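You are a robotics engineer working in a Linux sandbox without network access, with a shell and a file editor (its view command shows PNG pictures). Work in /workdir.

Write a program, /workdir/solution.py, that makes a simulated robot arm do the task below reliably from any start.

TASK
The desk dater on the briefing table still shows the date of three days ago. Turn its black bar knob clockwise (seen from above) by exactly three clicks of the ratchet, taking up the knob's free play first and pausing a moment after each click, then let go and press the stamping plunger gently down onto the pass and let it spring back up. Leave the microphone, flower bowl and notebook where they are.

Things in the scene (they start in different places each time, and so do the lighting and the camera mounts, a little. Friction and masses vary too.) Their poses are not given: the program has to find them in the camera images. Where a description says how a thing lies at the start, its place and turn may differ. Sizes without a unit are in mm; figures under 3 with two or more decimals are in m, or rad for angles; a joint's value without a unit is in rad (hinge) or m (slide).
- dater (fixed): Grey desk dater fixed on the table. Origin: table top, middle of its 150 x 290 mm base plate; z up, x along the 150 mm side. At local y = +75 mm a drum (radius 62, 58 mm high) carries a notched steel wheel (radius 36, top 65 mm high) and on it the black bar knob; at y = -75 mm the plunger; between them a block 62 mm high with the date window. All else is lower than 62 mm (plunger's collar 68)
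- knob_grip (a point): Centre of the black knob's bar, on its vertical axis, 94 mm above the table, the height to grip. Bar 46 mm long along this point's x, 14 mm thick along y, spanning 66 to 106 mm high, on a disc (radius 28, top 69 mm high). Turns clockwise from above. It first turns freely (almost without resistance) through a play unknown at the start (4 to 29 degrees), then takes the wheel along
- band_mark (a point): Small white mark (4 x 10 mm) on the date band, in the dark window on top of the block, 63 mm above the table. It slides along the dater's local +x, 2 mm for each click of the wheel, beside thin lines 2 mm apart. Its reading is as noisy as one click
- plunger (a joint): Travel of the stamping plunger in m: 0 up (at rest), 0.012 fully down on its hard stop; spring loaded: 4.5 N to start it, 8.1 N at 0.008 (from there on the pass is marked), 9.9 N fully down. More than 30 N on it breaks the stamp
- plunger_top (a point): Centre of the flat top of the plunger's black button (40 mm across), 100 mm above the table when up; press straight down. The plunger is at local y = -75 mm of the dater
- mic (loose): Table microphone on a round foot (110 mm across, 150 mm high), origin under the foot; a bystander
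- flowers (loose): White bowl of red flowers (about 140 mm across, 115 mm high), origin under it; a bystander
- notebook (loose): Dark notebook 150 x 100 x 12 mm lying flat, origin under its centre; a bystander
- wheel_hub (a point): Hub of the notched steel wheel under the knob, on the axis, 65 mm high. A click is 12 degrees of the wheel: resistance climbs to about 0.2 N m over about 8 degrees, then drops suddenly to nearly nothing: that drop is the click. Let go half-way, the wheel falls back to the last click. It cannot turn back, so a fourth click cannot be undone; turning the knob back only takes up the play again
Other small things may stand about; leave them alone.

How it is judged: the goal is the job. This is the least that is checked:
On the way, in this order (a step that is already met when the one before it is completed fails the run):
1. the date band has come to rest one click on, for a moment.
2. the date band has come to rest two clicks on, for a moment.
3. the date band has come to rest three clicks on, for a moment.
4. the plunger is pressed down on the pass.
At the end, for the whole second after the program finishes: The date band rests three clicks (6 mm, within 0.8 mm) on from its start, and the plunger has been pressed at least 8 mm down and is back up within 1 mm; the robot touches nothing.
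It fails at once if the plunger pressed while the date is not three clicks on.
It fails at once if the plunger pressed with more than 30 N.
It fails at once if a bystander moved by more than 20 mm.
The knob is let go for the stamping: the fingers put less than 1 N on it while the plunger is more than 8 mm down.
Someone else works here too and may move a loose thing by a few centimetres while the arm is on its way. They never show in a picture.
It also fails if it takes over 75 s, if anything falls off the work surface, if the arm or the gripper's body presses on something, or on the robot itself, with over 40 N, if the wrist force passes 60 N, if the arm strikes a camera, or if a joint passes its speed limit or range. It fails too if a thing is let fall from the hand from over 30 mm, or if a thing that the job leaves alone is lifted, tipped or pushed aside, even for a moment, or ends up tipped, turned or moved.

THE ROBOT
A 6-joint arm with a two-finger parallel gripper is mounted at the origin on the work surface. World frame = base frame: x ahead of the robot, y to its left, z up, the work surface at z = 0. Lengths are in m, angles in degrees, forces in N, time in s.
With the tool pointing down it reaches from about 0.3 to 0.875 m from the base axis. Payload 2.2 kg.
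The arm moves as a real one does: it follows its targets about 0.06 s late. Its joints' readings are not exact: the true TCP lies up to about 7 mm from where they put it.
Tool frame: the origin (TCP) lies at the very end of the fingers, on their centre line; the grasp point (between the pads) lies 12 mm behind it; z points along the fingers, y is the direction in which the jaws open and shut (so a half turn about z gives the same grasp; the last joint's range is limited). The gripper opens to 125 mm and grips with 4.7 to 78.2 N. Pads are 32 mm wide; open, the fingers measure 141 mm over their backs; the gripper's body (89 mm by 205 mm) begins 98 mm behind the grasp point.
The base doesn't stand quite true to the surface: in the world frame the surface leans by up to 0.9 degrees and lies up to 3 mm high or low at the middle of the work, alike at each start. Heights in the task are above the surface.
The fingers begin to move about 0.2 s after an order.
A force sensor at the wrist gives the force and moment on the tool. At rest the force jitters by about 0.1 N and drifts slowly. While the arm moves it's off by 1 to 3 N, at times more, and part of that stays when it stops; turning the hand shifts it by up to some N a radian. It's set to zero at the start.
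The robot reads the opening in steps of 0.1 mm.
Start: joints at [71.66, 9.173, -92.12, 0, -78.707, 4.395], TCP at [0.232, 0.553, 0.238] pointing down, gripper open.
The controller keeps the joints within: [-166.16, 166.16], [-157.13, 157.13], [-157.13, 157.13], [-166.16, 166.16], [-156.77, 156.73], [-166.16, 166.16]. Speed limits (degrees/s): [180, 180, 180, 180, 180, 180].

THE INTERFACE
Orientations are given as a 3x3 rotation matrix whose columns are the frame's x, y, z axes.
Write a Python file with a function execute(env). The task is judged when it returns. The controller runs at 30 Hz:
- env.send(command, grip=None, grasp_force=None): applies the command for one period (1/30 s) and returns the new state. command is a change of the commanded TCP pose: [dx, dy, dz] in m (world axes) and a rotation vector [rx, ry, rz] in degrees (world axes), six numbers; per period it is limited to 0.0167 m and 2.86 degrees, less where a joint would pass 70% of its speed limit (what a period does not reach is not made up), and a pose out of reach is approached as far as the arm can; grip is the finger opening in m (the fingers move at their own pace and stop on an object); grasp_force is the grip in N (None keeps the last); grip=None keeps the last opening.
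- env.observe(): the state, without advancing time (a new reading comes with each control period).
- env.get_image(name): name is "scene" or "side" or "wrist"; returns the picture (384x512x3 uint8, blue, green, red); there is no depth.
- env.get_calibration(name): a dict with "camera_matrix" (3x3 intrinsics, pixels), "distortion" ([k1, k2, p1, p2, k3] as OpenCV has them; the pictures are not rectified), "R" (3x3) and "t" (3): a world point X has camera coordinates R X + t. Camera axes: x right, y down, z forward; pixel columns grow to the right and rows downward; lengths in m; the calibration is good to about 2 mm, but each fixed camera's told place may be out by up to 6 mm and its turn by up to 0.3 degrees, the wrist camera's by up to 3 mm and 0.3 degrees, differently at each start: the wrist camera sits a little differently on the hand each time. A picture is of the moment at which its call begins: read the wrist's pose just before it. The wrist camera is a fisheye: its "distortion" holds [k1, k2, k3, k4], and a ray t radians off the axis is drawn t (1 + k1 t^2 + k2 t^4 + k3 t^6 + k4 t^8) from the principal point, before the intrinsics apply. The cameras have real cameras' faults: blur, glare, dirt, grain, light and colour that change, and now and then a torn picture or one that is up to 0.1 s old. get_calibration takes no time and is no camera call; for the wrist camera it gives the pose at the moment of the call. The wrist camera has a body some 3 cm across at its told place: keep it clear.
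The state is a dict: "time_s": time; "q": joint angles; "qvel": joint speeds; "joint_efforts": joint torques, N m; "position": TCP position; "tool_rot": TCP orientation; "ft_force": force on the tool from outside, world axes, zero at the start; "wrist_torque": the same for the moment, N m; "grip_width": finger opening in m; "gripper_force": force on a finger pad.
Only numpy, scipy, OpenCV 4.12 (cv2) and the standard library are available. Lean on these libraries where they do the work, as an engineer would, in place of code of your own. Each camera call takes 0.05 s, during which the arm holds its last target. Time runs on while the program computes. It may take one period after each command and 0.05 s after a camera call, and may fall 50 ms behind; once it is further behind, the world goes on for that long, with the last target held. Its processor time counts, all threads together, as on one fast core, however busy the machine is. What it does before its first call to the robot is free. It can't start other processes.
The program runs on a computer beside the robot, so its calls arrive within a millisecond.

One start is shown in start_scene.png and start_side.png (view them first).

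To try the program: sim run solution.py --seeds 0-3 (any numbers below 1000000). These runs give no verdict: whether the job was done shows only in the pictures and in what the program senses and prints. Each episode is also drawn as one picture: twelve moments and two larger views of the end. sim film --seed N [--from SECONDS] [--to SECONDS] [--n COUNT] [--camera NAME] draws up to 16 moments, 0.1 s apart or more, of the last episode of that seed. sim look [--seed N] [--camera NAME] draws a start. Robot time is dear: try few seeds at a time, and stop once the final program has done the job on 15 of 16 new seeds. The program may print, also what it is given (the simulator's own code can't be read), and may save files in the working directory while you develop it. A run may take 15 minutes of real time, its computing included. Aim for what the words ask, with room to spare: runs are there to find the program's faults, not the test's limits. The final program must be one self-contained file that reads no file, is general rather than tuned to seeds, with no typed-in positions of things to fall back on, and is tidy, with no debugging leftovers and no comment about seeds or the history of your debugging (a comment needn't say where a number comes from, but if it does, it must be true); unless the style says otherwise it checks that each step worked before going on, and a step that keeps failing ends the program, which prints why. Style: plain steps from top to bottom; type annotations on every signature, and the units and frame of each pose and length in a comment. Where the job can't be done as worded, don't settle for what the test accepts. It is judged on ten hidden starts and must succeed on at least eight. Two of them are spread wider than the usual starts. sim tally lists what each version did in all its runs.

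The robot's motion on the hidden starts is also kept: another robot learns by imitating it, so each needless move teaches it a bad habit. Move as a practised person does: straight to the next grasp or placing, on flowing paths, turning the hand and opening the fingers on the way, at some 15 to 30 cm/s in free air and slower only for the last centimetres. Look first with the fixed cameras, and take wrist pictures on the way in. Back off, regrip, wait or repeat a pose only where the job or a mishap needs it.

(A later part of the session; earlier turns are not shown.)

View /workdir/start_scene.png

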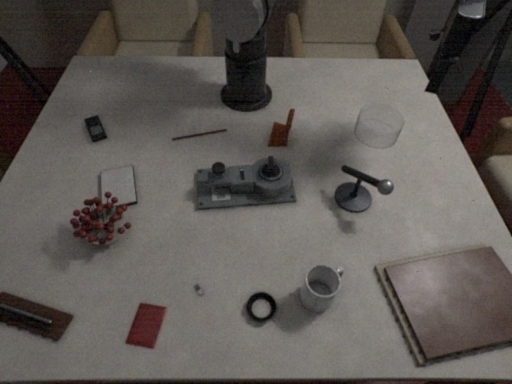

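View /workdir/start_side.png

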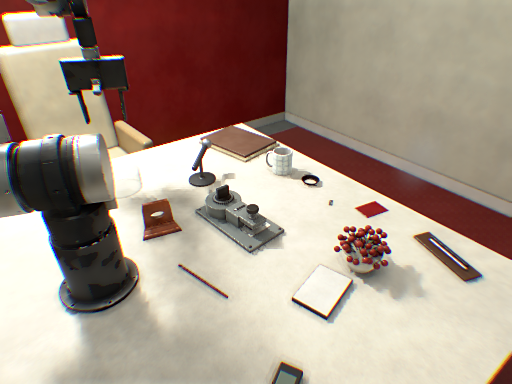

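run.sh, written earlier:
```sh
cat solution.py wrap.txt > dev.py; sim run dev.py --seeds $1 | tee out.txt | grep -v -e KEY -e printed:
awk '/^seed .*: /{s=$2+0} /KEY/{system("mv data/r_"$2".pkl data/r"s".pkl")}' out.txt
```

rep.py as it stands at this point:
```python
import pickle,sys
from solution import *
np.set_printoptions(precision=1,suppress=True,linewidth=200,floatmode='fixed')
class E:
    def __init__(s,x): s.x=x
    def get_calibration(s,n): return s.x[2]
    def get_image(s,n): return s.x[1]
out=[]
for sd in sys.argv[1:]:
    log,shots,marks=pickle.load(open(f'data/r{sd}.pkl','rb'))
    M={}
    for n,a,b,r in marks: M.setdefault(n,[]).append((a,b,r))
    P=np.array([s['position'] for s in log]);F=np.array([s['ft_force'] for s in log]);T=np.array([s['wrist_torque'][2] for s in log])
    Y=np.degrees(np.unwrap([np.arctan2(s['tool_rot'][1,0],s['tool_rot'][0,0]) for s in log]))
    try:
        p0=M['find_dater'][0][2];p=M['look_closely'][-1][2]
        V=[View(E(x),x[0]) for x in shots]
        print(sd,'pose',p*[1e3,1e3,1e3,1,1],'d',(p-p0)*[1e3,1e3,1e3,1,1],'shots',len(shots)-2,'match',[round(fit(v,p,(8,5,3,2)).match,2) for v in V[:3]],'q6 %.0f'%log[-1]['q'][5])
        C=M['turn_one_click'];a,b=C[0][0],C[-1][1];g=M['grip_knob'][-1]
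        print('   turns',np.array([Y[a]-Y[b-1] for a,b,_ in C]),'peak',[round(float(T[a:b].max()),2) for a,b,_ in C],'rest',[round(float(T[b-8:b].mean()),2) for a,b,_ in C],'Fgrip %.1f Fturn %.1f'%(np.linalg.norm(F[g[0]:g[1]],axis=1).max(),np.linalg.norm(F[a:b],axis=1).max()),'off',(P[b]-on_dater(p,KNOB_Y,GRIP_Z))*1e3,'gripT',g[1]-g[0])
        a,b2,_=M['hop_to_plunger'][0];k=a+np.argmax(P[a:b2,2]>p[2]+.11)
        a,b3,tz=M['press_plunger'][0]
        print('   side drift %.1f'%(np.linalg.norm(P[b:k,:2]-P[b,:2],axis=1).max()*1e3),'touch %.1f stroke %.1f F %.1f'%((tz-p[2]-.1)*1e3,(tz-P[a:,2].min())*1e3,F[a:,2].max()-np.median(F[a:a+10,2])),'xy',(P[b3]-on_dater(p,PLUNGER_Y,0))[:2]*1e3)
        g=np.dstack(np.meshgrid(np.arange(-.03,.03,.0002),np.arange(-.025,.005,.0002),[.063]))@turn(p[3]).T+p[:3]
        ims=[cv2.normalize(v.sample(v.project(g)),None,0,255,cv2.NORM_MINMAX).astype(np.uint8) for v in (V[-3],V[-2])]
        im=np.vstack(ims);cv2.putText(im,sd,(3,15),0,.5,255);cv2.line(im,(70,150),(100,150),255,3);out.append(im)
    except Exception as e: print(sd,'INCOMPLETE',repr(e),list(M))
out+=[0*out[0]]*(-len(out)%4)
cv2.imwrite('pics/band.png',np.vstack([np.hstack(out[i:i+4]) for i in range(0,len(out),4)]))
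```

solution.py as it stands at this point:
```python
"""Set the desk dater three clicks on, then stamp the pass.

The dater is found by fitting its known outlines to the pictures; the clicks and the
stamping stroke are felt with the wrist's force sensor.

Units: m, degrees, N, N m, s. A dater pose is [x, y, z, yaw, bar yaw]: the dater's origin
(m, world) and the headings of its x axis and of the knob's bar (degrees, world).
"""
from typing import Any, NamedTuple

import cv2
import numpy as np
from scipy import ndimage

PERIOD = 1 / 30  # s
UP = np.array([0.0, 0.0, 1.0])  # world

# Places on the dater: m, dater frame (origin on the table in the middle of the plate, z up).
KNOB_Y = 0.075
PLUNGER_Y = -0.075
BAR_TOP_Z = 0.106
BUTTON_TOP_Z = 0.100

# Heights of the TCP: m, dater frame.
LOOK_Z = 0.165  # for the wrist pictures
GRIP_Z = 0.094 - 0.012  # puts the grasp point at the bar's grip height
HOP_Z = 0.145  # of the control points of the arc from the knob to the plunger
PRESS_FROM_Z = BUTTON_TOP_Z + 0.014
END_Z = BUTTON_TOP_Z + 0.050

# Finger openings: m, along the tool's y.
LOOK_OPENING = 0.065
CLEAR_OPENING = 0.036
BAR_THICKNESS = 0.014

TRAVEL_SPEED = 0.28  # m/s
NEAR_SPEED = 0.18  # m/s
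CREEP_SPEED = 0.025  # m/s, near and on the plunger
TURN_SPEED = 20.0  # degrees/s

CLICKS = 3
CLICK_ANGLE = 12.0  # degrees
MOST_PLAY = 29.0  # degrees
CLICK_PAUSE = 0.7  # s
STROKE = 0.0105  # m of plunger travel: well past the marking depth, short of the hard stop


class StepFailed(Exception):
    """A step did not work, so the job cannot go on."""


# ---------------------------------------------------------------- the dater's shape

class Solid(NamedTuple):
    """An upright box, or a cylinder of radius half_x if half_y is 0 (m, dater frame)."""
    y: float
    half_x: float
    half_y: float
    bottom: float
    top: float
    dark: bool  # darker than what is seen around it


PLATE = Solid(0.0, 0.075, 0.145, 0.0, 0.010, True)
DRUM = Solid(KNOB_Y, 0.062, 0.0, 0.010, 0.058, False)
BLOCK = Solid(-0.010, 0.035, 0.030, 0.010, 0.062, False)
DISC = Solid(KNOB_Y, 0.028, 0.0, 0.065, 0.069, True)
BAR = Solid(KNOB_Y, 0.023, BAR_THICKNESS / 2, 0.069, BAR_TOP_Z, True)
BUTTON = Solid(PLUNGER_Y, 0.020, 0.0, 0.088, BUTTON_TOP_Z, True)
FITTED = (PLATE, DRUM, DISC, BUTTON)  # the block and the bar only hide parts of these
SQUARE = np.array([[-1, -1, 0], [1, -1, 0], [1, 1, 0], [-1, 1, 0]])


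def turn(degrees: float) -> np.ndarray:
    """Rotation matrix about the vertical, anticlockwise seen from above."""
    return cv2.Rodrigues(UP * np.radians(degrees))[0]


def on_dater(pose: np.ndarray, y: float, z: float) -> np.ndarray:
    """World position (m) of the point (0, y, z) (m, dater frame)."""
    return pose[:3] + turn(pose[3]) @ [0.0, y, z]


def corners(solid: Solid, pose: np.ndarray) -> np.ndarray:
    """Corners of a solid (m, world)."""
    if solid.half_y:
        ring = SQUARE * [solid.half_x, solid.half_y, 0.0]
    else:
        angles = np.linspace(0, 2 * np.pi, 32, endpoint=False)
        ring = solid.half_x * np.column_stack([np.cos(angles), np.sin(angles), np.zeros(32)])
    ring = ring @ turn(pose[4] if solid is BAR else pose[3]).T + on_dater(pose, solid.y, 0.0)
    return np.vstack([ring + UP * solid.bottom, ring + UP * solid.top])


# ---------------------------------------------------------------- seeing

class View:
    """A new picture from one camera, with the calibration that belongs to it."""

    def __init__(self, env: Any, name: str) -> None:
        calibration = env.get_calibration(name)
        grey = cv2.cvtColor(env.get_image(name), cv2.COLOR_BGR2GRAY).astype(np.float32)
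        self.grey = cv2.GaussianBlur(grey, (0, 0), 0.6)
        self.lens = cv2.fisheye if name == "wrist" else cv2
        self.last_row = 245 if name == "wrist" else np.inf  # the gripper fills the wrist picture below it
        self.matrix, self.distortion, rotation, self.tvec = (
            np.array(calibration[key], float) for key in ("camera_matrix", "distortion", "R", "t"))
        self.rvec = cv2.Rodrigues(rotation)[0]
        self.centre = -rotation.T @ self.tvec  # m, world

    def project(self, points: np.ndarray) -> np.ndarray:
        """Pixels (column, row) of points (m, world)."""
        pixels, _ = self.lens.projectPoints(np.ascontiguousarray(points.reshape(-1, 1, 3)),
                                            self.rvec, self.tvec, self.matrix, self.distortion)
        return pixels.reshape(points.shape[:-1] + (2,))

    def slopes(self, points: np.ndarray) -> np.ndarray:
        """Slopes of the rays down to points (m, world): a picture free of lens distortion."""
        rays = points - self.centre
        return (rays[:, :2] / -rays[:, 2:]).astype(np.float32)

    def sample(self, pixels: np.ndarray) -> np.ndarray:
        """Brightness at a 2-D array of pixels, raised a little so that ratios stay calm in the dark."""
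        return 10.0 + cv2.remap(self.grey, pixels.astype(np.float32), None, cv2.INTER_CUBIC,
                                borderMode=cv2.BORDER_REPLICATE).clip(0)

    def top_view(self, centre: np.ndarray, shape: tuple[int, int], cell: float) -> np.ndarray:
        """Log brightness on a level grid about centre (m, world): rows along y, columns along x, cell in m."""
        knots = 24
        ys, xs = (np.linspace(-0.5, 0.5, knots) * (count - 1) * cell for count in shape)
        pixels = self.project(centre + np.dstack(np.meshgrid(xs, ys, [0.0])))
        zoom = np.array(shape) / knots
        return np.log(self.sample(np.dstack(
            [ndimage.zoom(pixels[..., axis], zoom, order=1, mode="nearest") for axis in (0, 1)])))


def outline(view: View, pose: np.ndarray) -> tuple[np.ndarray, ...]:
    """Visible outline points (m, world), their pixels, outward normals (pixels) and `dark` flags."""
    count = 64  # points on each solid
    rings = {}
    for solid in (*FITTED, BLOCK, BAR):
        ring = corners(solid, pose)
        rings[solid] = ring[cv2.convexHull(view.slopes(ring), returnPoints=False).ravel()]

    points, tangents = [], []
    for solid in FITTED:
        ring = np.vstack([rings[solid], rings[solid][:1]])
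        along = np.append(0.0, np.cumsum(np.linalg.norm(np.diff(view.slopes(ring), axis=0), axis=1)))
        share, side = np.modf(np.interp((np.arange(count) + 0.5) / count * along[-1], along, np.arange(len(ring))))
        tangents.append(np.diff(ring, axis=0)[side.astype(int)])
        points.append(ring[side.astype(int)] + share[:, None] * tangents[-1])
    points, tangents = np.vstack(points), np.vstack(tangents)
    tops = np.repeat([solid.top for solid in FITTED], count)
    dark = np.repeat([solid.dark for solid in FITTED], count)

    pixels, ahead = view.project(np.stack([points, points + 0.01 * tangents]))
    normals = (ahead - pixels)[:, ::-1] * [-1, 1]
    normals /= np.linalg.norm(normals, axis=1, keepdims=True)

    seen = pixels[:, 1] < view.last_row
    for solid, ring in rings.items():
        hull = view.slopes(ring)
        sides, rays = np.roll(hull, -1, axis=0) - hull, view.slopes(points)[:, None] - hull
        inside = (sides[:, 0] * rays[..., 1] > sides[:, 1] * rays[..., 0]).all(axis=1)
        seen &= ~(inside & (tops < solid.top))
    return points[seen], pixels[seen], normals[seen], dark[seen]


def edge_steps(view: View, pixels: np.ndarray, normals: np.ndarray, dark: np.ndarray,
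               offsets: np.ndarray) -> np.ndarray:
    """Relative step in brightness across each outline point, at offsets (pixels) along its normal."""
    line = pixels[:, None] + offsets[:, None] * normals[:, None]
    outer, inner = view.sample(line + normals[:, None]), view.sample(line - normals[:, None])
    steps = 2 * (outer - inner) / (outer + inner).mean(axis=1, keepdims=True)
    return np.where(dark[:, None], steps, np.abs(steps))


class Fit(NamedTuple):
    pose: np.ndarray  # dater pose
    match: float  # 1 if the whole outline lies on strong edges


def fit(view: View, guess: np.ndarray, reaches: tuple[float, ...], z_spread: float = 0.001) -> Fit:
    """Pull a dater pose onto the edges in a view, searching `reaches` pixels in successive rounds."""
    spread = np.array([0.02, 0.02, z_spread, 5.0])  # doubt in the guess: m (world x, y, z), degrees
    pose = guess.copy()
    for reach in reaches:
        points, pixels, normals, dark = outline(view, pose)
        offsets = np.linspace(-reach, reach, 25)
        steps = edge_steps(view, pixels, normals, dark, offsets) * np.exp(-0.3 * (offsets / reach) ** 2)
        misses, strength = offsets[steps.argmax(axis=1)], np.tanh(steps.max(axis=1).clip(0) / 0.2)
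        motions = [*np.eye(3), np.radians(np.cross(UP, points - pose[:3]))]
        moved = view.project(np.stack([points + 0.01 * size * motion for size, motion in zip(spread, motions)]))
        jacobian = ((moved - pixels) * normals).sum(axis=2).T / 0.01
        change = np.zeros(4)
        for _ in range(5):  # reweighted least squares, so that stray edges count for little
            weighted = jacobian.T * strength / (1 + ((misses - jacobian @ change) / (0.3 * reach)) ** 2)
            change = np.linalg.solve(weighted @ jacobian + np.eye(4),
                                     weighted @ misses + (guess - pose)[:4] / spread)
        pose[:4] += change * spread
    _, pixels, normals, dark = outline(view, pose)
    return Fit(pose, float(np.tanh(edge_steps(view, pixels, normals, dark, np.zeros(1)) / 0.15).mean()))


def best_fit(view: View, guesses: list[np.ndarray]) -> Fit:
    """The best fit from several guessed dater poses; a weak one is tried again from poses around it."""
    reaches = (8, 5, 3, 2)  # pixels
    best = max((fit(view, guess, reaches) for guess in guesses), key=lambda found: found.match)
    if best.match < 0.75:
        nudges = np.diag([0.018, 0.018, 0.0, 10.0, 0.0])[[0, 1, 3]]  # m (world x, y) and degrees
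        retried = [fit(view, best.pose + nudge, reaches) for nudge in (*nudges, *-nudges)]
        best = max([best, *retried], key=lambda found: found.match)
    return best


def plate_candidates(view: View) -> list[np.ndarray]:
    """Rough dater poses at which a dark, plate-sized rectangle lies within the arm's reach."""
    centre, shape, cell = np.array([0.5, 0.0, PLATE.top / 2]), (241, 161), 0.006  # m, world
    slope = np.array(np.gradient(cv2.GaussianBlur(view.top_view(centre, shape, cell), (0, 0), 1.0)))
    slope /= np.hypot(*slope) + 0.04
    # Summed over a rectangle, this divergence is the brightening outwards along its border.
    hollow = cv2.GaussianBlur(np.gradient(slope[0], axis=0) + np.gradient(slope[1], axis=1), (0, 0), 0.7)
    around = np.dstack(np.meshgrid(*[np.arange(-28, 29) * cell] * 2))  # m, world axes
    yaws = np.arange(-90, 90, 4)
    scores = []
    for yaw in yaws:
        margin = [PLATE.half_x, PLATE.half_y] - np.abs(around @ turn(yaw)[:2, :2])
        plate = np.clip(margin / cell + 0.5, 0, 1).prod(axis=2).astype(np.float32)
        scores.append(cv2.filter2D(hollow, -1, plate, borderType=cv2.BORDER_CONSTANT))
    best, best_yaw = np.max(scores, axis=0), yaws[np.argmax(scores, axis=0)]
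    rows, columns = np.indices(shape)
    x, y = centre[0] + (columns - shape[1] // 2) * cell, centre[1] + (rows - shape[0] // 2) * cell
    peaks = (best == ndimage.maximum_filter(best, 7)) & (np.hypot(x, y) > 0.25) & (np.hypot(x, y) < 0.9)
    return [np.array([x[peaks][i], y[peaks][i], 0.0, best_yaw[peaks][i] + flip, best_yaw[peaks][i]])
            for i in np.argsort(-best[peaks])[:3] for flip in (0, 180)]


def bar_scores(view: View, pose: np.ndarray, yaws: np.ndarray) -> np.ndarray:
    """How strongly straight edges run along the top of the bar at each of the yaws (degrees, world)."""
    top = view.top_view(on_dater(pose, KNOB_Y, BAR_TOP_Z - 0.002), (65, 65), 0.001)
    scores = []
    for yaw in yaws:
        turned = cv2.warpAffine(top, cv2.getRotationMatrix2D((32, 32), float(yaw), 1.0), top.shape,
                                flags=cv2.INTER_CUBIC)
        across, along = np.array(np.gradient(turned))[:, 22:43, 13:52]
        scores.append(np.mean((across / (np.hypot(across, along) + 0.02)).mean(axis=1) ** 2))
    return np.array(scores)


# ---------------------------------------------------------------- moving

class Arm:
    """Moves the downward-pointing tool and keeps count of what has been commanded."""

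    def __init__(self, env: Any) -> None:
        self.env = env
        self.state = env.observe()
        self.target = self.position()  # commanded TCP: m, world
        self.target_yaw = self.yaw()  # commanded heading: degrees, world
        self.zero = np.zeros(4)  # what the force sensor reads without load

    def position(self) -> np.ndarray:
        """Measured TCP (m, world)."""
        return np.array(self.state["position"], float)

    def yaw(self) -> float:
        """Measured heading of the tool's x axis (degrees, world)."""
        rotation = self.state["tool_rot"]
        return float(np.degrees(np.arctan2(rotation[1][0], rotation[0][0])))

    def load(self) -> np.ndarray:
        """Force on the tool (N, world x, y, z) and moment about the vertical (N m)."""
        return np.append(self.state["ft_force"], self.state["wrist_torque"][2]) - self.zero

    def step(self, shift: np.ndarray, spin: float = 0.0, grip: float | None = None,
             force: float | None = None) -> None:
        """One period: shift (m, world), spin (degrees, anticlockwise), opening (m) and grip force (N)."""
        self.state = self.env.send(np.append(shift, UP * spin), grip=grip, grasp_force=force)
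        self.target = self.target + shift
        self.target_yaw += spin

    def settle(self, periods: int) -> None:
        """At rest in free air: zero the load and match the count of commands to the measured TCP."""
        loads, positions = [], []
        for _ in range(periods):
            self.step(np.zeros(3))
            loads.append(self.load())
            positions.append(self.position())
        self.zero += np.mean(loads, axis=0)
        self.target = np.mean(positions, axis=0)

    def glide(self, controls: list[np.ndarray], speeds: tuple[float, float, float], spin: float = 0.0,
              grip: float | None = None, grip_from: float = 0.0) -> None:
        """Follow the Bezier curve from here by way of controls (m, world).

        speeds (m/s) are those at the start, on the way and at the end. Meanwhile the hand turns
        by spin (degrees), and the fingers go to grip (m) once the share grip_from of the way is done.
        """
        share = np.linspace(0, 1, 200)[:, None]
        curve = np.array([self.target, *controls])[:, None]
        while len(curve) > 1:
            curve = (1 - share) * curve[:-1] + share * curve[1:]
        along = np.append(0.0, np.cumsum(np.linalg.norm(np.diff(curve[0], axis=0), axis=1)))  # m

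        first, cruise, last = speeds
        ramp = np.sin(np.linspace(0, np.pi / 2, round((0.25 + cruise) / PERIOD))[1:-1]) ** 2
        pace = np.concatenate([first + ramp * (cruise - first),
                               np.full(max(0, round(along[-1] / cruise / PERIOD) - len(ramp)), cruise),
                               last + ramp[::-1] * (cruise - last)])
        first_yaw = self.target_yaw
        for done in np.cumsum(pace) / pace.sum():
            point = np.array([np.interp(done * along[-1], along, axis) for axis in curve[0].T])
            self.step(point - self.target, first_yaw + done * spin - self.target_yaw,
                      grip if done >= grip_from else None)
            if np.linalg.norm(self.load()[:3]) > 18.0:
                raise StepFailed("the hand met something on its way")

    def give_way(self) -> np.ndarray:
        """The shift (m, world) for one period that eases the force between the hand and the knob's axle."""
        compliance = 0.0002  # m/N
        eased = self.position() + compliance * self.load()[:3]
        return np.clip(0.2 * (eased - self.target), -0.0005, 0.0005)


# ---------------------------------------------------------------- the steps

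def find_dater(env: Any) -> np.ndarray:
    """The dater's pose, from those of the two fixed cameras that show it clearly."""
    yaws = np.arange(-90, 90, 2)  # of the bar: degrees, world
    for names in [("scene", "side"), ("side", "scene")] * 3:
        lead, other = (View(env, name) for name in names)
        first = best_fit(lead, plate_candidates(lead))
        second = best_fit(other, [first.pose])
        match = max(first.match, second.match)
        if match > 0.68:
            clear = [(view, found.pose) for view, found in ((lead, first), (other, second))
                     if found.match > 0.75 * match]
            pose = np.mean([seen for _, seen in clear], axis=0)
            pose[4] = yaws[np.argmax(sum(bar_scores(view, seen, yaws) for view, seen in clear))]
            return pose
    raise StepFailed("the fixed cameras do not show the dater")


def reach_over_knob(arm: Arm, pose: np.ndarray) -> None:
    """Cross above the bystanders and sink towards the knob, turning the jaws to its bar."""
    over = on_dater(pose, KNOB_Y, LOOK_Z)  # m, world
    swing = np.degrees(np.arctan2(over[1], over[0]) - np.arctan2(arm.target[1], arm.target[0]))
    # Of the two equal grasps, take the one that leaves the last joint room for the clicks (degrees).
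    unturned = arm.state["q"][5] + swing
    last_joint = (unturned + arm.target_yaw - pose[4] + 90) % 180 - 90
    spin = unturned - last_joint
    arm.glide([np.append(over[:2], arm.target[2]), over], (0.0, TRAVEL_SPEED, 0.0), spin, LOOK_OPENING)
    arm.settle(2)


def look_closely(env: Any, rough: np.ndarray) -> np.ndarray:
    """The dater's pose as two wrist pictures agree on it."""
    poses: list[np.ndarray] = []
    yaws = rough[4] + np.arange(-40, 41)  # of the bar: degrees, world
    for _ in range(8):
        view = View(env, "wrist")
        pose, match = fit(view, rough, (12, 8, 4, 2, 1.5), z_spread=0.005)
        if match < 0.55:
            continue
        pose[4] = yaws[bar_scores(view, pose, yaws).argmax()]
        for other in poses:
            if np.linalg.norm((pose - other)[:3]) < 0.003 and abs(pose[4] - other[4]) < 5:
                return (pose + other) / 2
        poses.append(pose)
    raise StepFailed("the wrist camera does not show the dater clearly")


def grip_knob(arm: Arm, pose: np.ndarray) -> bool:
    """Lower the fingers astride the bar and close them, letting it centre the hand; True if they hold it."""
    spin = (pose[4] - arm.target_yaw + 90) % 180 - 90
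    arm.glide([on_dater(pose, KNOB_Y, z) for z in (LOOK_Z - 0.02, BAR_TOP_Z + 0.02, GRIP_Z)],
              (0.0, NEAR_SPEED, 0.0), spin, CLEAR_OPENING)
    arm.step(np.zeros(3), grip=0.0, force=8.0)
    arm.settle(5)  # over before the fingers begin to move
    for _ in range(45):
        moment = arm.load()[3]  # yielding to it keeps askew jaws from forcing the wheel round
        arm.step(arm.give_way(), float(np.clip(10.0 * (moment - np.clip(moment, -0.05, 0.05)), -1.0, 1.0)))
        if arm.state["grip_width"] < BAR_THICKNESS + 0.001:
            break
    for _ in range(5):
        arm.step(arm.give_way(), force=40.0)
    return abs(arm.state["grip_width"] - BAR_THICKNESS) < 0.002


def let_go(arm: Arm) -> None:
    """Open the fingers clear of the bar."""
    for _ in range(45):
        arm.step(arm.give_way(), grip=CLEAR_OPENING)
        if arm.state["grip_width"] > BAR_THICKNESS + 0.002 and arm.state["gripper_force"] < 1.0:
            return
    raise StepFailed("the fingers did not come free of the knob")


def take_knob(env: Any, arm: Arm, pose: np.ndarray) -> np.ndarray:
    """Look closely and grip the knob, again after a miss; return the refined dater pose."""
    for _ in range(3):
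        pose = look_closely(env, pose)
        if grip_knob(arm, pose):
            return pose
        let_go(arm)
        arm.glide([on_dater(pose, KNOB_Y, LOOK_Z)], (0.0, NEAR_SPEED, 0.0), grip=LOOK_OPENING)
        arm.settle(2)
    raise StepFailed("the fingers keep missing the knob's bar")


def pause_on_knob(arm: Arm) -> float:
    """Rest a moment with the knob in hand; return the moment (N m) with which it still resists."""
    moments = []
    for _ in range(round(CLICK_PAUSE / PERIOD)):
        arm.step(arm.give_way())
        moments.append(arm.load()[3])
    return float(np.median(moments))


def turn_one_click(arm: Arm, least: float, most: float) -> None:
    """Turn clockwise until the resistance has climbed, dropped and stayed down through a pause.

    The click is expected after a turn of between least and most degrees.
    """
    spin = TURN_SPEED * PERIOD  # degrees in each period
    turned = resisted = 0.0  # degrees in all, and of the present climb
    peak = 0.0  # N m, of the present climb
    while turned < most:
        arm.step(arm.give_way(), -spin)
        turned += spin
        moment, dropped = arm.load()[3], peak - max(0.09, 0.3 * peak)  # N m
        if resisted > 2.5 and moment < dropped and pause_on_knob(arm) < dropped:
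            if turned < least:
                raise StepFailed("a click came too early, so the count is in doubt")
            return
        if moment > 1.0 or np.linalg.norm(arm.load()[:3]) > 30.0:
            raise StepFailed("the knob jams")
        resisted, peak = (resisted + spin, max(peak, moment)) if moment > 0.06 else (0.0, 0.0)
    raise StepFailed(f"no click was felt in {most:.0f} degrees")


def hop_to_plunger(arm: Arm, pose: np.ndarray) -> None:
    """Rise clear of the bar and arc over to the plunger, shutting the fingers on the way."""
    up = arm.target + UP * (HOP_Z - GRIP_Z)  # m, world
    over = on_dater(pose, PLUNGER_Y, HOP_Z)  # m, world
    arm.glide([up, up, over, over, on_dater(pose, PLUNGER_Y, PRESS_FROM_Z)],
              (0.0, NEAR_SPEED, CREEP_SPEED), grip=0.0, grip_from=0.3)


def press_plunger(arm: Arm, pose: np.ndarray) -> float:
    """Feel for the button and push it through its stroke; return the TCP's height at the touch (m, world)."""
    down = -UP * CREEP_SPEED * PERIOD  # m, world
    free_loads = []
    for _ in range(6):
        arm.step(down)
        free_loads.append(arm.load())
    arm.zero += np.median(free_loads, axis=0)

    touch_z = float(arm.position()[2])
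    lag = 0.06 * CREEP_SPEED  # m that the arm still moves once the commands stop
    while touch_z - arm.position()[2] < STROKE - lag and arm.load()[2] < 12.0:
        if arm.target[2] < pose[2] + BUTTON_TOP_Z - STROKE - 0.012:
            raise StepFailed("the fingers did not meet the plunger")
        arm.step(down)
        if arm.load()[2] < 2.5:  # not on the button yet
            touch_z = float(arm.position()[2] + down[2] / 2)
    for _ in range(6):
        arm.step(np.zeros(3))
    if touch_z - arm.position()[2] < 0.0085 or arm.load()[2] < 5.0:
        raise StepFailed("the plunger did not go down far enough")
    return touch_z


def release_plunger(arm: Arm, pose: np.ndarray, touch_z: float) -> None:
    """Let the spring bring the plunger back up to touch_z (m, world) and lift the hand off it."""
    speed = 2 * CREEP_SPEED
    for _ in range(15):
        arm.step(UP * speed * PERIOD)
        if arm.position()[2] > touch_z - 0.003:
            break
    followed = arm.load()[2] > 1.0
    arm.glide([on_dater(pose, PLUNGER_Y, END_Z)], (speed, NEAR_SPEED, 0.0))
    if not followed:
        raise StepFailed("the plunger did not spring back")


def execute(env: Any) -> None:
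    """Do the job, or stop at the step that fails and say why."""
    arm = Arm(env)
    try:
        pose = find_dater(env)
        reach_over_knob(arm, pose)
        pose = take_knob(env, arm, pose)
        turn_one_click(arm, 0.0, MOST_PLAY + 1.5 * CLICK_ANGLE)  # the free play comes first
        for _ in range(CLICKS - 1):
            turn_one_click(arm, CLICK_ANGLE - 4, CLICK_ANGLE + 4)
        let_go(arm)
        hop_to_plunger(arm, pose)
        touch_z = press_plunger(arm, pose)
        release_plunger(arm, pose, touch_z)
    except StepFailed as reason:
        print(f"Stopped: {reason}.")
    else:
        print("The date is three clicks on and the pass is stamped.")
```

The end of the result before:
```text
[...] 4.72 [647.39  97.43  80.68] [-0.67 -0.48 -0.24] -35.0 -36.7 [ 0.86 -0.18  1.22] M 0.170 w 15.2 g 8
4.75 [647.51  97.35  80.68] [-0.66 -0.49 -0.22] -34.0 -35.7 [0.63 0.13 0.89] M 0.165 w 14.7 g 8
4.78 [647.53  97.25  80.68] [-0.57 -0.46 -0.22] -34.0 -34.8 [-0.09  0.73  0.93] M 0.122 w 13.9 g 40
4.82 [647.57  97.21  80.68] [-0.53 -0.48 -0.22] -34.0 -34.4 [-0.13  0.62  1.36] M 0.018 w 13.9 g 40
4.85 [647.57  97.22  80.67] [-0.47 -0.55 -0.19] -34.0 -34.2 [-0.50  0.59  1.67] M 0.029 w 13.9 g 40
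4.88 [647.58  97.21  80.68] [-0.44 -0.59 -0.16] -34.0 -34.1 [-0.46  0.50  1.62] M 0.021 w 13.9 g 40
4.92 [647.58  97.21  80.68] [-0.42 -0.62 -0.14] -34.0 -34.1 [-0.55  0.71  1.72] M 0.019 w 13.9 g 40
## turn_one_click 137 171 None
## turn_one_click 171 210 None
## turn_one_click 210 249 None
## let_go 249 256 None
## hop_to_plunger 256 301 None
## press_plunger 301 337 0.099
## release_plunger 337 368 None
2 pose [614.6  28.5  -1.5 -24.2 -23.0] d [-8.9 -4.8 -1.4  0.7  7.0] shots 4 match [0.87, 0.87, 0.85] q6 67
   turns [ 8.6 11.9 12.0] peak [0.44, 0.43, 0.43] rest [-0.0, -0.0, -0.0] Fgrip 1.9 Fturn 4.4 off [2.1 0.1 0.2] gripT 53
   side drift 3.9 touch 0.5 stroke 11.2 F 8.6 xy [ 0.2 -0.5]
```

```bash
cd /workdir; python3 - <<'E'
s=open('solution.py').read()
a='''        retried = [fit(view, best.pose + nudge, reaches) for nudge in (*nudges, *-nudges)]
'''
assert a in s
s=s.replace(a,'''        end_for_end = np.array([0.0, 0.0, 0.0, 180.0, 0.0])
        retried = [fit(view, best.pose + nudge, reaches) for nudge in (*nudges, *-nudges, end_for_end)]
''')
open('solution.py','w').write(s)
r=open('rep.py').read()
r=r.replace("        im=np.vstack(ims)","""        def rd(im):
            im=im.astype(np.float32);t=np.full((90,260),.6,np.float32);t[15:75,15:245]=0
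            _,_,_,(x,y)=cv2.minMaxLoc(cv2.matchTemplate(cv2.morphologyEx(cv2.copyMakeBorder(im,20,20,20,20,1),cv2.MORPH_OPEN,np.ones((1,45))),t,cv2.TM_CCOEFF_NORMED))
            q=im[y+10:y+40].mean(0)[x+5:x+130];w=(q-(q.max()+q.min())/2).clip(0);return (w@np.arange(len(w)))/w.sum()*.2
        print('   band moved %.1f mm'%(rd(ims[1])-rd(ims[0])))
        im=np.vstack(ims)""")
open('rep.py','w').write(r)
E
awk 'length>120' solution.py; sed -n '/- the steps/,$p' solution.py; bash run.sh 200-205 | grep -v drawn; python3 rep.py {200..205}
```

```text
# ---------------------------------------------------------------- the steps

def find_dater(env: Any) -> np.ndarray:
    """The dater's pose, from those of the two fixed cameras that show it clearly."""
    yaws = np.arange(-90, 90, 2)  # of the bar: degrees, world
    for names in [("scene", "side"), ("side", "scene")] * 3:
        lead, other = (View(env, name) for name in names)
        first = best_fit(lead, plate_candidates(lead))
        second = best_fit(other, [first.pose])
        match = max(first.match, second.match)
        if match > 0.68:
            clear = [(view, found.pose) for view, found in ((lead, first), (other, second))
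                     if found.match > 0.75 * match]
            pose = np.mean([seen for _, seen in clear], axis=0)
            pose[4] = yaws[np.argmax(sum(bar_scores(view, seen, yaws) for view, seen in clear))]
            return pose
    raise StepFailed("the fixed cameras do not show the dater")


def reach_over_knob(arm: Arm, pose: np.ndarray) -> None:
    """Cross above the bystanders and sink towards the knob, turning the jaws to its bar."""
    over = on_dater(pose, KNOB_Y, LOOK_Z)  # m, world
    swing = np.degrees(np.arctan2(over[1], over[0]) - np.arctan2(arm.target[1], arm.target[0]))
    # Of the two equal grasps, take the one that leaves the last joint room for the clicks (degrees).
    unturned = arm.state["q"][5] + swing
    last_joint = (unturned + arm.target_yaw - pose[4] + 90) % 180 - 90
    spin = unturned - last_joint
    arm.glide([np.append(over[:2], arm.target[2]), over], (0.0, TRAVEL_SPEED, 0.0), spin, LOOK_OPENING)
    arm.settle(2)


def look_closely(env: Any, rough: np.ndarray) -> np.ndarray:
    """The dater's pose as two wrist pictures agree on it."""
    poses: list[np.ndarray] = []
    yaws = rough[4] + np.arange(-40, 41)  # of the bar: degrees, world
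    for _ in range(8):
        view = View(env, "wrist")
        pose, match = fit(view, rough, (12, 8, 4, 2, 1.5), z_spread=0.005)
        if match < 0.55:
            continue
        pose[4] = yaws[bar_scores(view, pose, yaws).argmax()]
        for other in poses:
            if np.linalg.norm((pose - other)[:3]) < 0.003 and abs(pose[4] - other[4]) < 5:
                return (pose + other) / 2
        poses.append(pose)
    raise StepFailed("the wrist camera does not show the dater clearly")


def grip_knob(arm: Arm, pose: np.ndarray) -> bool:
    """Lower the fingers astride the bar and close them, letting it centre the hand; True if they hold it."""
    spin = (pose[4] - arm.target_yaw + 90) % 180 - 90
    arm.glide([on_dater(pose, KNOB_Y, z) for z in (LOOK_Z - 0.02, BAR_TOP_Z + 0.02, GRIP_Z)],
              (0.0, NEAR_SPEED, 0.0), spin, CLEAR_OPENING)
    arm.step(np.zeros(3), grip=0.0, force=8.0)
    arm.settle(5)  # over before the fingers begin to move
    for _ in range(45):
        moment = arm.load()[3]  # yielding to it keeps askew jaws from forcing the wheel round
        arm.step(arm.give_way(), float(np.clip(10.0 * (moment - np.clip(moment, -0.05, 0.05)), -1.0, 1.0)))
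        if arm.state["grip_width"] < BAR_THICKNESS + 0.001:
            break
    for _ in range(5):
        arm.step(arm.give_way(), force=40.0)
    return abs(arm.state["grip_width"] - BAR_THICKNESS) < 0.002


def let_go(arm: Arm) -> None:
    """Open the fingers clear of the bar."""
    for _ in range(45):
        arm.step(arm.give_way(), grip=CLEAR_OPENING)
        if arm.state["grip_width"] > BAR_THICKNESS + 0.002 and arm.state["gripper_force"] < 1.0:
            return
    raise StepFailed("the fingers did not come free of the knob")


def take_knob(env: Any, arm: Arm, pose: np.ndarray) -> np.ndarray:
    """Look closely and grip the knob, again after a miss; return the refined dater pose."""
    for _ in range(3):
        pose = look_closely(env, pose)
        if grip_knob(arm, pose):
            return pose
        let_go(arm)
        arm.glide([on_dater(pose, KNOB_Y, LOOK_Z)], (0.0, NEAR_SPEED, 0.0), grip=LOOK_OPENING)
        arm.settle(2)
    raise StepFailed("the fingers keep missing the knob's bar")


def pause_on_knob(arm: Arm) -> float:
    """Rest a moment with the knob in hand; return the moment (N m) with which it still resists."""
    moments = []
    for _ in range(round(CLICK_PAUSE / PERIOD)):
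        arm.step(arm.give_way())
        moments.append(arm.load()[3])
    return float(np.median(moments))


def turn_one_click(arm: Arm, least: float, most: float) -> None:
    """Turn clockwise until the resistance has climbed, dropped and stayed down through a pause.

    The click is expected after a turn of between least and most degrees.
    """
    spin = TURN_SPEED * PERIOD  # degrees in each period
    turned = resisted = 0.0  # degrees in all, and of the present climb
    peak = 0.0  # N m, of the present climb
    while turned < most:
        arm.step(arm.give_way(), -spin)
        turned += spin
        moment, dropped = arm.load()[3], peak - max(0.09, 0.3 * peak)  # N m
        if resisted > 2.5 and moment < dropped and pause_on_knob(arm) < dropped:
            if turned < least:
                raise StepFailed("a click came too early, so the count is in doubt")
            return
        if moment > 1.0 or np.linalg.norm(arm.load()[:3]) > 30.0:
            raise StepFailed("the knob jams")
        resisted, peak = (resisted + spin, max(peak, moment)) if moment > 0.06 else (0.0, 0.0)
    raise StepFailed(f"no click was felt in {most:.0f} degrees")


def hop_to_plunger(arm: Arm, pose: np.ndarray) -> None:
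    """Rise clear of the bar and arc over to the plunger, shutting the fingers on the way."""
    up = arm.target + UP * (HOP_Z - GRIP_Z)  # m, world
    over = on_dater(pose, PLUNGER_Y, HOP_Z)  # m, world
    arm.glide([up, up, over, over, on_dater(pose, PLUNGER_Y, PRESS_FROM_Z)],
              (0.0, NEAR_SPEED, CREEP_SPEED), grip=0.0, grip_from=0.3)


def press_plunger(arm: Arm, pose: np.ndarray) -> float:
    """Feel for the button and push it through its stroke; return the TCP's height at the touch (m, world)."""
    down = -UP * CREEP_SPEED * PERIOD  # m, world
    free_loads = []
    for _ in range(6):
        arm.step(down)
        free_loads.append(arm.load())
    arm.zero += np.median(free_loads, axis=0)

    touch_z = float(arm.position()[2])
    lag = 0.06 * CREEP_SPEED  # m that the arm still moves once the commands stop
    while touch_z - arm.position()[2] < STROKE - lag and arm.load()[2] < 12.0:
        if arm.target[2] < pose[2] + BUTTON_TOP_Z - STROKE - 0.012:
            raise StepFailed("the fingers did not meet the plunger")
        arm.step(down)
        if arm.load()[2] < 2.5:  # not on the button yet
            touch_z = float(arm.position()[2] + down[2] / 2)
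    for _ in range(6):
        arm.step(np.zeros(3))
    if touch_z - arm.position()[2] < 0.0085 or arm.load()[2] < 5.0:
        raise StepFailed("the plunger did not go down far enough")
    return touch_z


def release_plunger(arm: Arm, pose: np.ndarray, touch_z: float) -> None:
    """Let the spring bring the plunger back up to touch_z (m, world) and lift the hand off it."""
    speed = 2 * CREEP_SPEED
    for _ in range(15):
        arm.step(UP * speed * PERIOD)
        if arm.position()[2] > touch_z - 0.003:
            break
    followed = arm.load()[2] > 1.0
    arm.glide([on_dater(pose, PLUNGER_Y, END_Z)], (speed, NEAR_SPEED, 0.0))
    if not followed:
        raise StepFailed("the plunger did not spring back")


def execute(env: Any) -> None:
    """Do the job, or stop at the step that fails and say why."""
    arm = Arm(env)
    try:
        pose = find_dater(env)
        reach_over_knob(arm, pose)
        pose = take_knob(env, arm, pose)
        turn_one_click(arm, 0.0, MOST_PLAY + 1.5 * CLICK_ANGLE)  # the free play comes first
        for _ in range(CLICKS - 1):
            turn_one_click(arm, CLICK_ANGLE - 4, CLICK_ANGLE + 4)
        let_go(arm)
        hop_to_plunger(arm, pose)
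        touch_z = press_plunger(arm, pose)
        release_plunger(arm, pose, touch_z)
    except StepFailed as reason:
        print(f"Stopped: {reason}.")
    else:
        print("The date is three clicks on and the pass is stamped.")
seed 200: ran (14.18 s, 0.15 s of it while the program computed)
  peaks (forces smoothed over 0.04 s; joint_speed as a share of its limit): {'wrist_N': 9.01, 'joint_speed': 0.24}
    The date is three clicks on and the pass is stamped.
seed 201: ran (14.22 s, 0.15 s of it while the program computed)
  peaks (forces smoothed over 0.04 s; joint_speed as a share of its limit): {'wrist_N': 10.14, 'joint_speed': 0.28}
    The date is three clicks on and the pass is stamped.
seed 202: ran (14.77 s, 0.14 s of it while the program computed)
  peaks (forces smoothed over 0.04 s; joint_speed as a share of its limit): {'wrist_N': 8.89, 'joint_speed': 0.25}
    The date is three clicks on and the pass is stamped.
seed 203: ran (14.11 s, 0.14 s of it while the program computed)
  peaks (forces smoothed over 0.04 s; joint_speed as a share of its limit): {'wrist_N': 8.76, 'joint_speed': 0.24}
    The date is three clicks on and the pass is stamped.
seed 204: ran (14.67 s, 0.15 s of it while the program computed)
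  peaks (forces smoothed over 0.04 s; joint_speed as a share of its limit): {'wrist_N': 8.94, 'joint_speed': 0.24}
    The date is three clicks on and the pass is stamped.
seed 205: ran (15.17 s, 0.14 s of it while the program computed)
  peaks (forces smoothed over 0.04 s; joint_speed as a share of its limit): {'wrist_N': 8.78, 'joint_speed': 0.22}
    The date is three clicks on and the pass is stamped.
6 run
200 pose [646.6 136.9  -3.2  -6.3 -23.0] d [ -4.8  -1.9  -3.1   1.1 -13.0] shots 4 match [0.78, 0.96, 0.82] q6 82
   turns [25.3 11.9 12.0] peak [0.53, 0.54, 0.54] rest [0.0, -0.01, 0.0] Fgrip 11.5 Fturn 2.9 off [-1.3 -0.8  0.1] gripT 42
   side drift 3.3 touch 1.6 stroke 11.1 F 8.7 xy [ 0.4 -0.3]
   band moved 6.2 mm
201 pose [520.4  11.6  -4.4  -2.0   8.0] d [-8.0 -4.0 -4.4  0.6 -8.0] shots 4 match [0.86, 0.96, 0.7] q6 39
   turns [25.3 12.0 12.0] peak [0.47, 0.49, 0.48] rest [-0.0, -0.01, -0.01] Fgrip 7.7 Fturn 2.0 off [ 0.2  0.1 -0.4] gripT 42
   side drift 1.1 touch 2.3 stroke 11.2 F 9.0 xy [ 0.5 -0.1]
   band moved 9.8 mm
202 pose [ 529.4 -119.4   -3.5    2.3  -13.0] d [-8.8  0.4 -3.3  0.7  3.0] shots 4 match [0.86, 0.97, 0.85] q6 51
   turns [29.3 11.9 12.0] peak [0.51, 0.5, 0.52] rest [-0.0, 0.0, 0.0] Fgrip 9.1 Fturn 2.8 off [ 0.8  0.5 -0.7] gripT 42
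   side drift 1.2 touch 3.0 stroke 11.3 F 8.8 xy [ 0.4 -0.2]
   band moved 6.1 mm
203 pose [626.3  30.4  -4.4 -19.7 -49.0] d [-10.1   1.6  -4.5   0.8  -7.0] shots 4 match [0.75, 0.93, 0.83] q6 92
   turns [18.7 12.0 12.0] peak [0.51, 0.52, 0.53] rest [0.01, 0.0, 0.01] Fgrip 9.6 Fturn 2.7 off [0.2 1.6 0.1] gripT 42
   side drift 2.0 touch 3.6 stroke 11.2 F 8.3 xy [ 0.3 -0.3]
   band moved 6.5 mm
204 pose [591.2 121.5  -3.8 -13.7  12.5] d [-6.0  4.3 -3.5  1.0 -1.5] shots 5 match [0.89, 0.89, 0.86] q6 56
   turns [35.4 12.0 12.0] peak [0.43, 0.45, 0.44] rest [0.01, -0.0, -0.0] Fgrip 9.4 Fturn 3.2 off [ 0.4 -0.6 -0.2] gripT 42
   side drift 2.1 touch 2.0 stroke 11.2 F 8.8 xy [ 0.3 -0.0]
   band moved 1.6 mm
205 pose [585.4 -97.6  -0.6 -10.2 -12.5] d [  2.4   1.9  -0.8   0.6 -10.5] shots 4 match [0.86, 0.93, 0.88] q6 59
   turns [35.3 11.3 12.0] peak [0.55, 0.55, 0.55] rest [0.01, 0.01, 0.02] Fgrip 8.9 Fturn 4.6 off [-1.9 -2.9 -0.6] gripT 41
   side drift 2.4 touch 0.5 stroke 11.2 F 8.5 xy [ 0.3 -0.2]
   band moved 6.4 mm
```

View /workdir/pics/band.png

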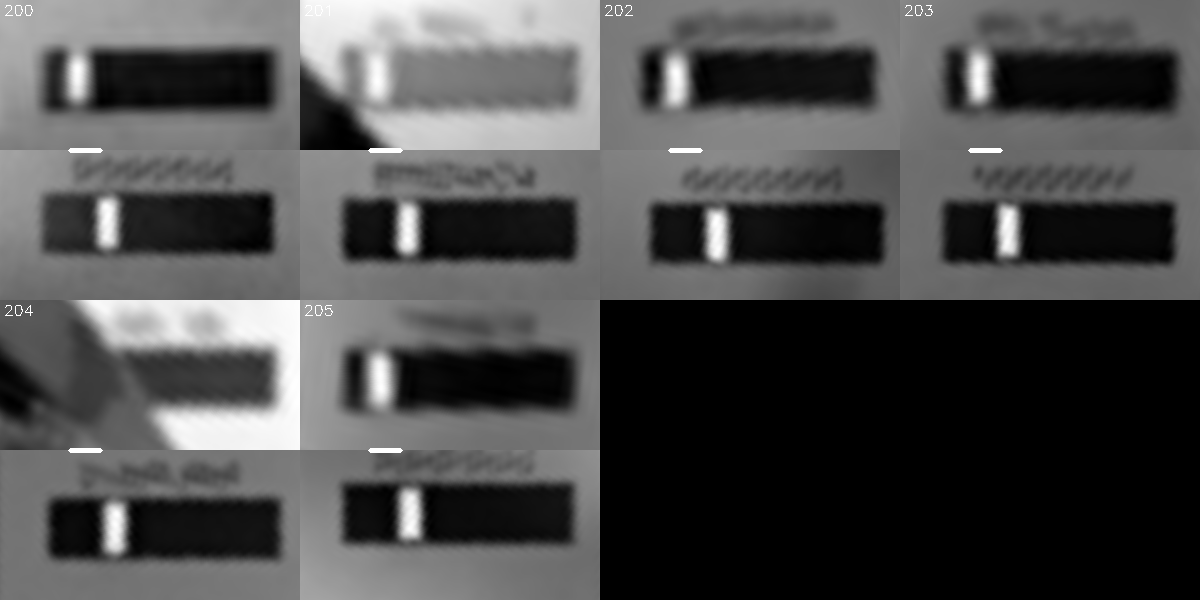

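```bash
cd /workdir; sed -i "s/print('   band moved %.1f mm'%(rd(ims\[1\])-rd(ims\[0\])))/print('   band %.1f -> %.1f'%(rd(ims[0]),rd(ims[1])))/" rep.py; bash run.sh 206-213 | grep -v drawn; python3 rep.py {206..213}; sim run solution.py --seeds 214-215 | tee o.txt; cp $(grep -o '/workdir/pics/.*215.png' o.txt) pics/last.png; sim tally | tail -n 12
```

View /workdir/pics/band.png

View /workdir/pics/last.png

```text
seed 206: ran (15.17 s, 0.19 s of it while the program computed)
  peaks (forces smoothed over 0.04 s; joint_speed as a share of its limit): {'wrist_N': 8.72, 'joint_speed': 0.25}
    The date is three clicks on and the pass is stamped.
seed 207: ran (14.26 s, 0.16 s of it while the program computed)
  peaks (forces smoothed over 0.04 s; joint_speed as a share of its limit): {'wrist_N': 8.81, 'joint_speed': 0.26}
    The date is three clicks on and the pass is stamped.
seed 208: ran (13.88 s, 0.15 s of it while the program computed)
  peaks (forces smoothed over 0.04 s; joint_speed as a share of its limit): {'wrist_N': 9.25, 'joint_speed': 0.27}
    The date is three clicks on and the pass is stamped.
seed 209: ran (13.91 s, 0.21 s of it while the program computed)
  peaks (forces smoothed over 0.04 s; joint_speed as a share of its limit): {'wrist_N': 8.85, 'joint_speed': 0.28}
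    The date is three clicks on and the pass is stamped.
seed 210: ran (13.84 s, 0.14 s of it while the program computed)
  peaks (forces smoothed over 0.04 s; joint_speed as a share of its limit): {'wrist_N': 8.85, 'joint_speed': 0.17}
    The date is three clicks on and the pass is stamped.
seed 211: ran (13.87 s, 0.14 s of it while the program computed)
  peaks (forces smoothed over 0.04 s; joint_speed as a share of its limit): {'wrist_N': 9.07, 'joint_speed': 0.31}
    The date is three clicks on and the pass is stamped.
seed 212: ran (15.11 s, 0.14 s of it while the program computed)
  peaks (forces smoothed over 0.04 s; joint_speed as a share of its limit): {'wrist_N': 8.68, 'joint_speed': 0.25}
    The date is three clicks on and the pass is stamped.
seed 213: ran (13.94 s, 0.14 s of it while the program computed)
  peaks (forces smoothed over 0.04 s; joint_speed as a share of its limit): {'wrist_N': 8.77, 'joint_speed': 0.27}
    The date is three clicks on and the pass is stamped.
8 run
206 pose [526.6 -72.3  -3.5 -18.5 -44.5] d [-3.0 -0.7 -3.3  0.8  3.5] shots 5 match [0.85, 0.93, 0.79] q6 95
   turns [37.3 12.0 12.0] peak [0.46, 0.47, 0.45] rest [0.02, 0.01, 0.01] Fgrip 7.4 Fturn 3.2 off [-1.0  0.2 -0.6] gripT 42
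   side drift 2.5 touch 2.9 stroke 11.3 F 8.5 xy [0.3 0.1]
   band 4.0 -> 10.6
207 pose [516.0  -1.7  -4.0   6.1 -29.5] d [ 5.2 -0.6 -3.9  0.6  4.5] shots 4 match [0.9, 0.93, 0.84] q6 77
   turns [27.3 12.0 12.0] peak [0.5, 0.5, 0.5] rest [0.01, 0.01, 0.01] Fgrip 9.3 Fturn 4.7 off [-2.9 -3.1 -0.1] gripT 41
   side drift 2.8 touch 3.0 stroke 11.3 F 8.5 xy [ 0.3 -0.2]
   band 5.3 -> 11.3
208 pose [626.3 147.3  -2.5  30.1 -12.5] d [-8.5 -4.0 -2.7 -0.1 -8.5] shots 4 match [0.86, 0.91, 0.88] q6 69
   turns [21.2 11.9 12.0] peak [0.5, 0.51, 0.5] rest [-0.01, 0.0, -0.0] Fgrip 8.3 Fturn 2.8 off [-0.6  0.5 -0.4] gripT 42
   side drift 2.4 touch 0.5 stroke 11.1 F 9.0 xy [ 0.3 -0.0]
   band 3.8 -> 10.6
209 pose [457.6  66.1  -3.3  -8.8 -42.5] d [-3.1 -1.9 -3.5  0.3  3.5] shots 4 match [0.7, 0.91, 0.86] q6 95
   turns [24.0 12.0 12.0] peak [0.47, 0.48, 0.46] rest [-0.01, -0.01, -0.02] Fgrip 10.7 Fturn 4.1 off [-0.3 -0.1  0.0] gripT 41
   side drift 3.2 touch 1.1 stroke 11.4 F 8.8 xy [ 0.2 -0.2]
   band 4.9 -> 11.2
210 pose [488.4 118.2  -4.2   4.4  -3.5] d [-3.5 -7.0 -3.7  0.3 -7.5] shots 4 match [0.91, 0.95, 0.86] q6 64
   turns [25.2 12.6 12.0] peak [0.45, 0.44, 0.44] rest [0.01, 0.01, 0.01] Fgrip 6.8 Fturn 2.6 off [0.6 2.1 0.2] gripT 42
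   side drift 1.7 touch 2.1 stroke 11.3 F 8.6 xy [ 0.4 -0.1]
   band 5.2 -> 11.4
211 pose [544.1 -77.6  -3.1   6.6 -49.0] d [ 0.4  1.2 -2.9  0.4 -1.0] shots 4 match [0.82, 0.92, 0.8] q6 76
   turns [14.0 12.0 12.0] peak [0.55, 0.57, 0.57] rest [0.0, -0.0, 0.0] Fgrip 9.4 Fturn 3.6 off [-0.8  0.1 -0.6] gripT 41
   side drift 2.4 touch 2.2 stroke 11.2 F 8.7 xy [ 0.4 -0.0]
   band 4.2 -> 10.5
212 pose [536.6 -98.5  -2.4  -4.4 -42.0] d [-0.9  8.1 -1.9  0.9  2.0] shots 4 match [0.9, 0.95, 0.85] q6 89
   turns [36.8 11.9 12.0] peak [0.56, 0.56, 0.56] rest [-0.0, -0.0, 0.0] Fgrip 9.8 Fturn 6.0 off [ 2.8  0.7 -0.7] gripT 41
   side drift 1.9 touch 2.2 stroke 11.3 F 8.3 xy [ 0.4 -0.2]
   band 4.0 -> 11.2
213 pose [661.5 153.1  -3.1  -9.6 -53.0] d [-3.7  4.4 -2.4  0.5 11.0] shots 4 match [0.9, 0.95, 0.83] q6 108
   turns [20.0 12.0 12.0] peak [0.56, 0.56, 0.54] rest [-0.01, -0.01, -0.02] Fgrip 10.4 Fturn 2.8 off [0.9 1.7 1.7] gripT 41
   side drift 2.1 touch 1.9 stroke 11.1 F 8.5 xy [ 0.3 -0.0]
   band 4.9 -> 11.3
seed 214: ran (13.99 s, 0.12 s of it while the program computed)
  peaks (forces smoothed over 0.04 s; joint_speed as a share of its limit): {'wrist_N': 9.06, 'joint_speed': 0.3}
  printed:
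    The date is three clicks on and the pass is stamped.
seed 215: ran (15.56 s, 0.14 s of it while the program computed)
  peaks (forces smoothed over 0.04 s; joint_speed as a share of its limit): {'wrist_N': 9.19, 'joint_speed': 0.3}
  printed:
    The date is three clicks on and the pass is stamped.
seed 214 drawn, picture: /workdir/pics/film_43_214.png
seed 215 drawn, picture: /workdir/pics/film_43_215.png
2 run
version 1, grab.py: 2 runs, on seeds 0-1; peak wrist force 0 N, highest fall 0 mm, largest shift of a thing to be left alone 0 mm
version 2, grab.py: 10 runs, on seeds 2-11; peak wrist force 0 N, highest fall 0 mm, largest shift of a thing to be left alone 0 mm
version 3, d1.py: 3 runs, on seeds 1-2,5; peak wrist force 3 N, highest fall 0 mm, largest shift of a thing to be left alone 0 mm
version 4, dev.py: 1 runs, on seeds 0; peak wrist force 14 N, highest fall 0 mm, largest shift of a thing to be left alone 0 mm
version 5, dev.py: 4 runs, on seeds 1-4; peak wrist force 9 N, highest fall 0 mm, largest shift of a thing to be left alone 0 mm
version 6, dev.py: 6 runs, on seeds 100-105; peak wrist force 9 N, highest fall 0 mm, largest shift of a thing to be left alone 0 mm
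version 7, dev.py: 1 runs, on seeds 2; peak wrist force 9 N, highest fall 0 mm, largest shift of a thing to be left alone 0 mm
version 8, dev.py: 14 runs, on seeds 200-213; peak wrist force 10 N, highest fall 0 mm, largest shift of a thing to be left alone 0 mm
version 9, solution.py as it stands: 2 runs, on seeds 214-215; peak wrist force 9 N, highest fall 0 mm, largest shift of a thing to be left alone 0 mm
```

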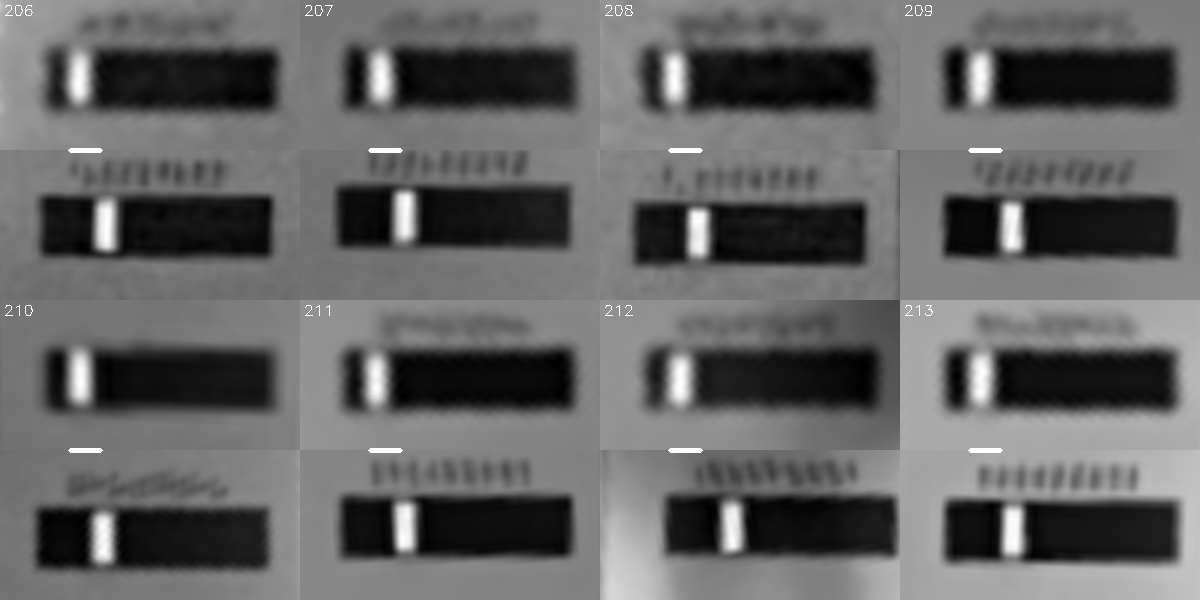

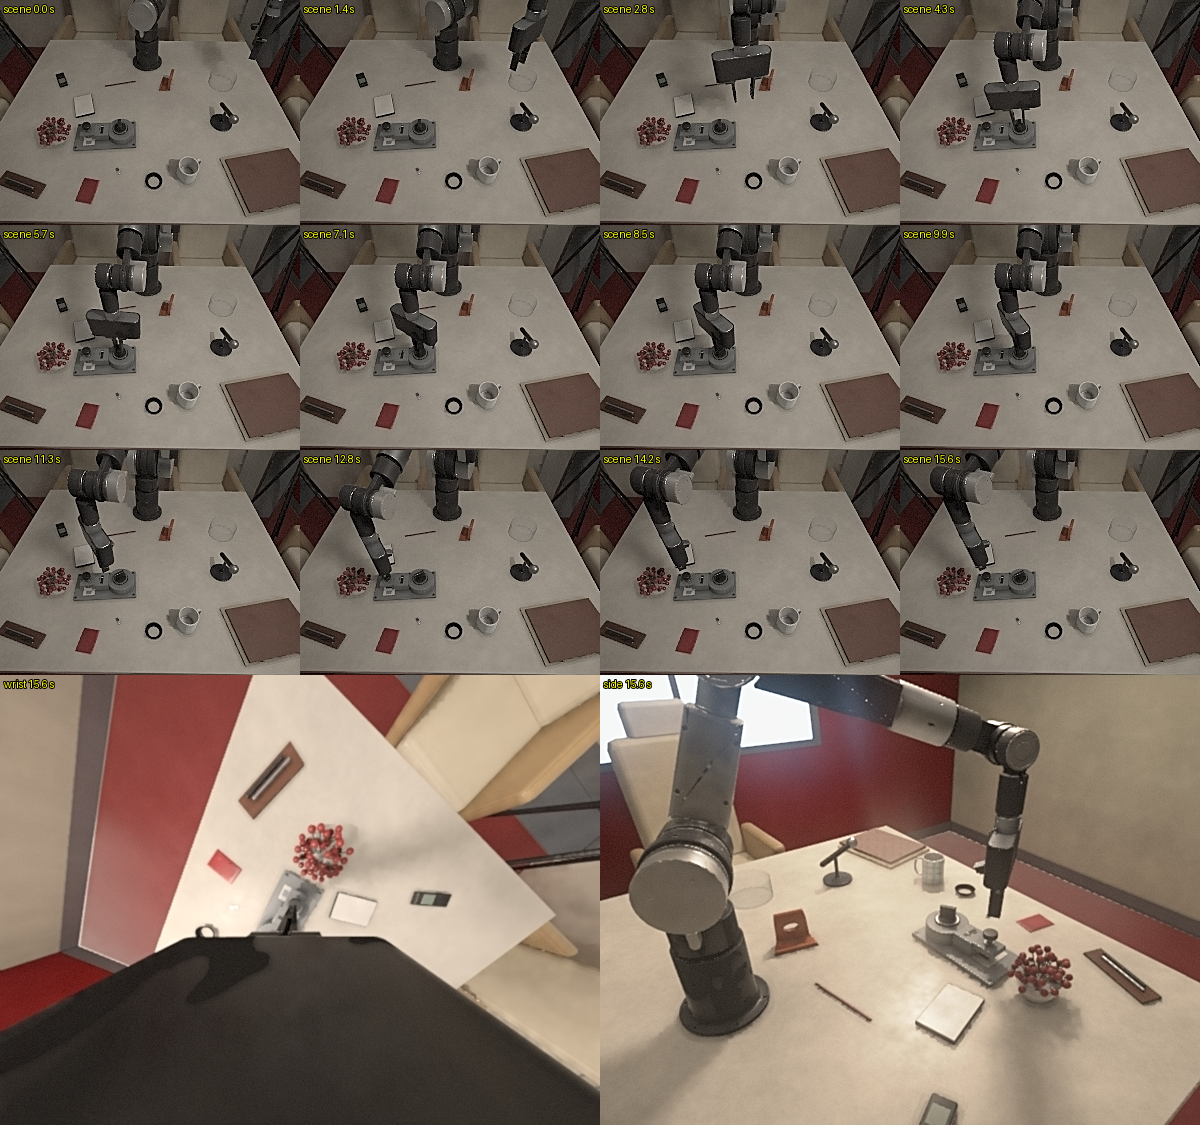

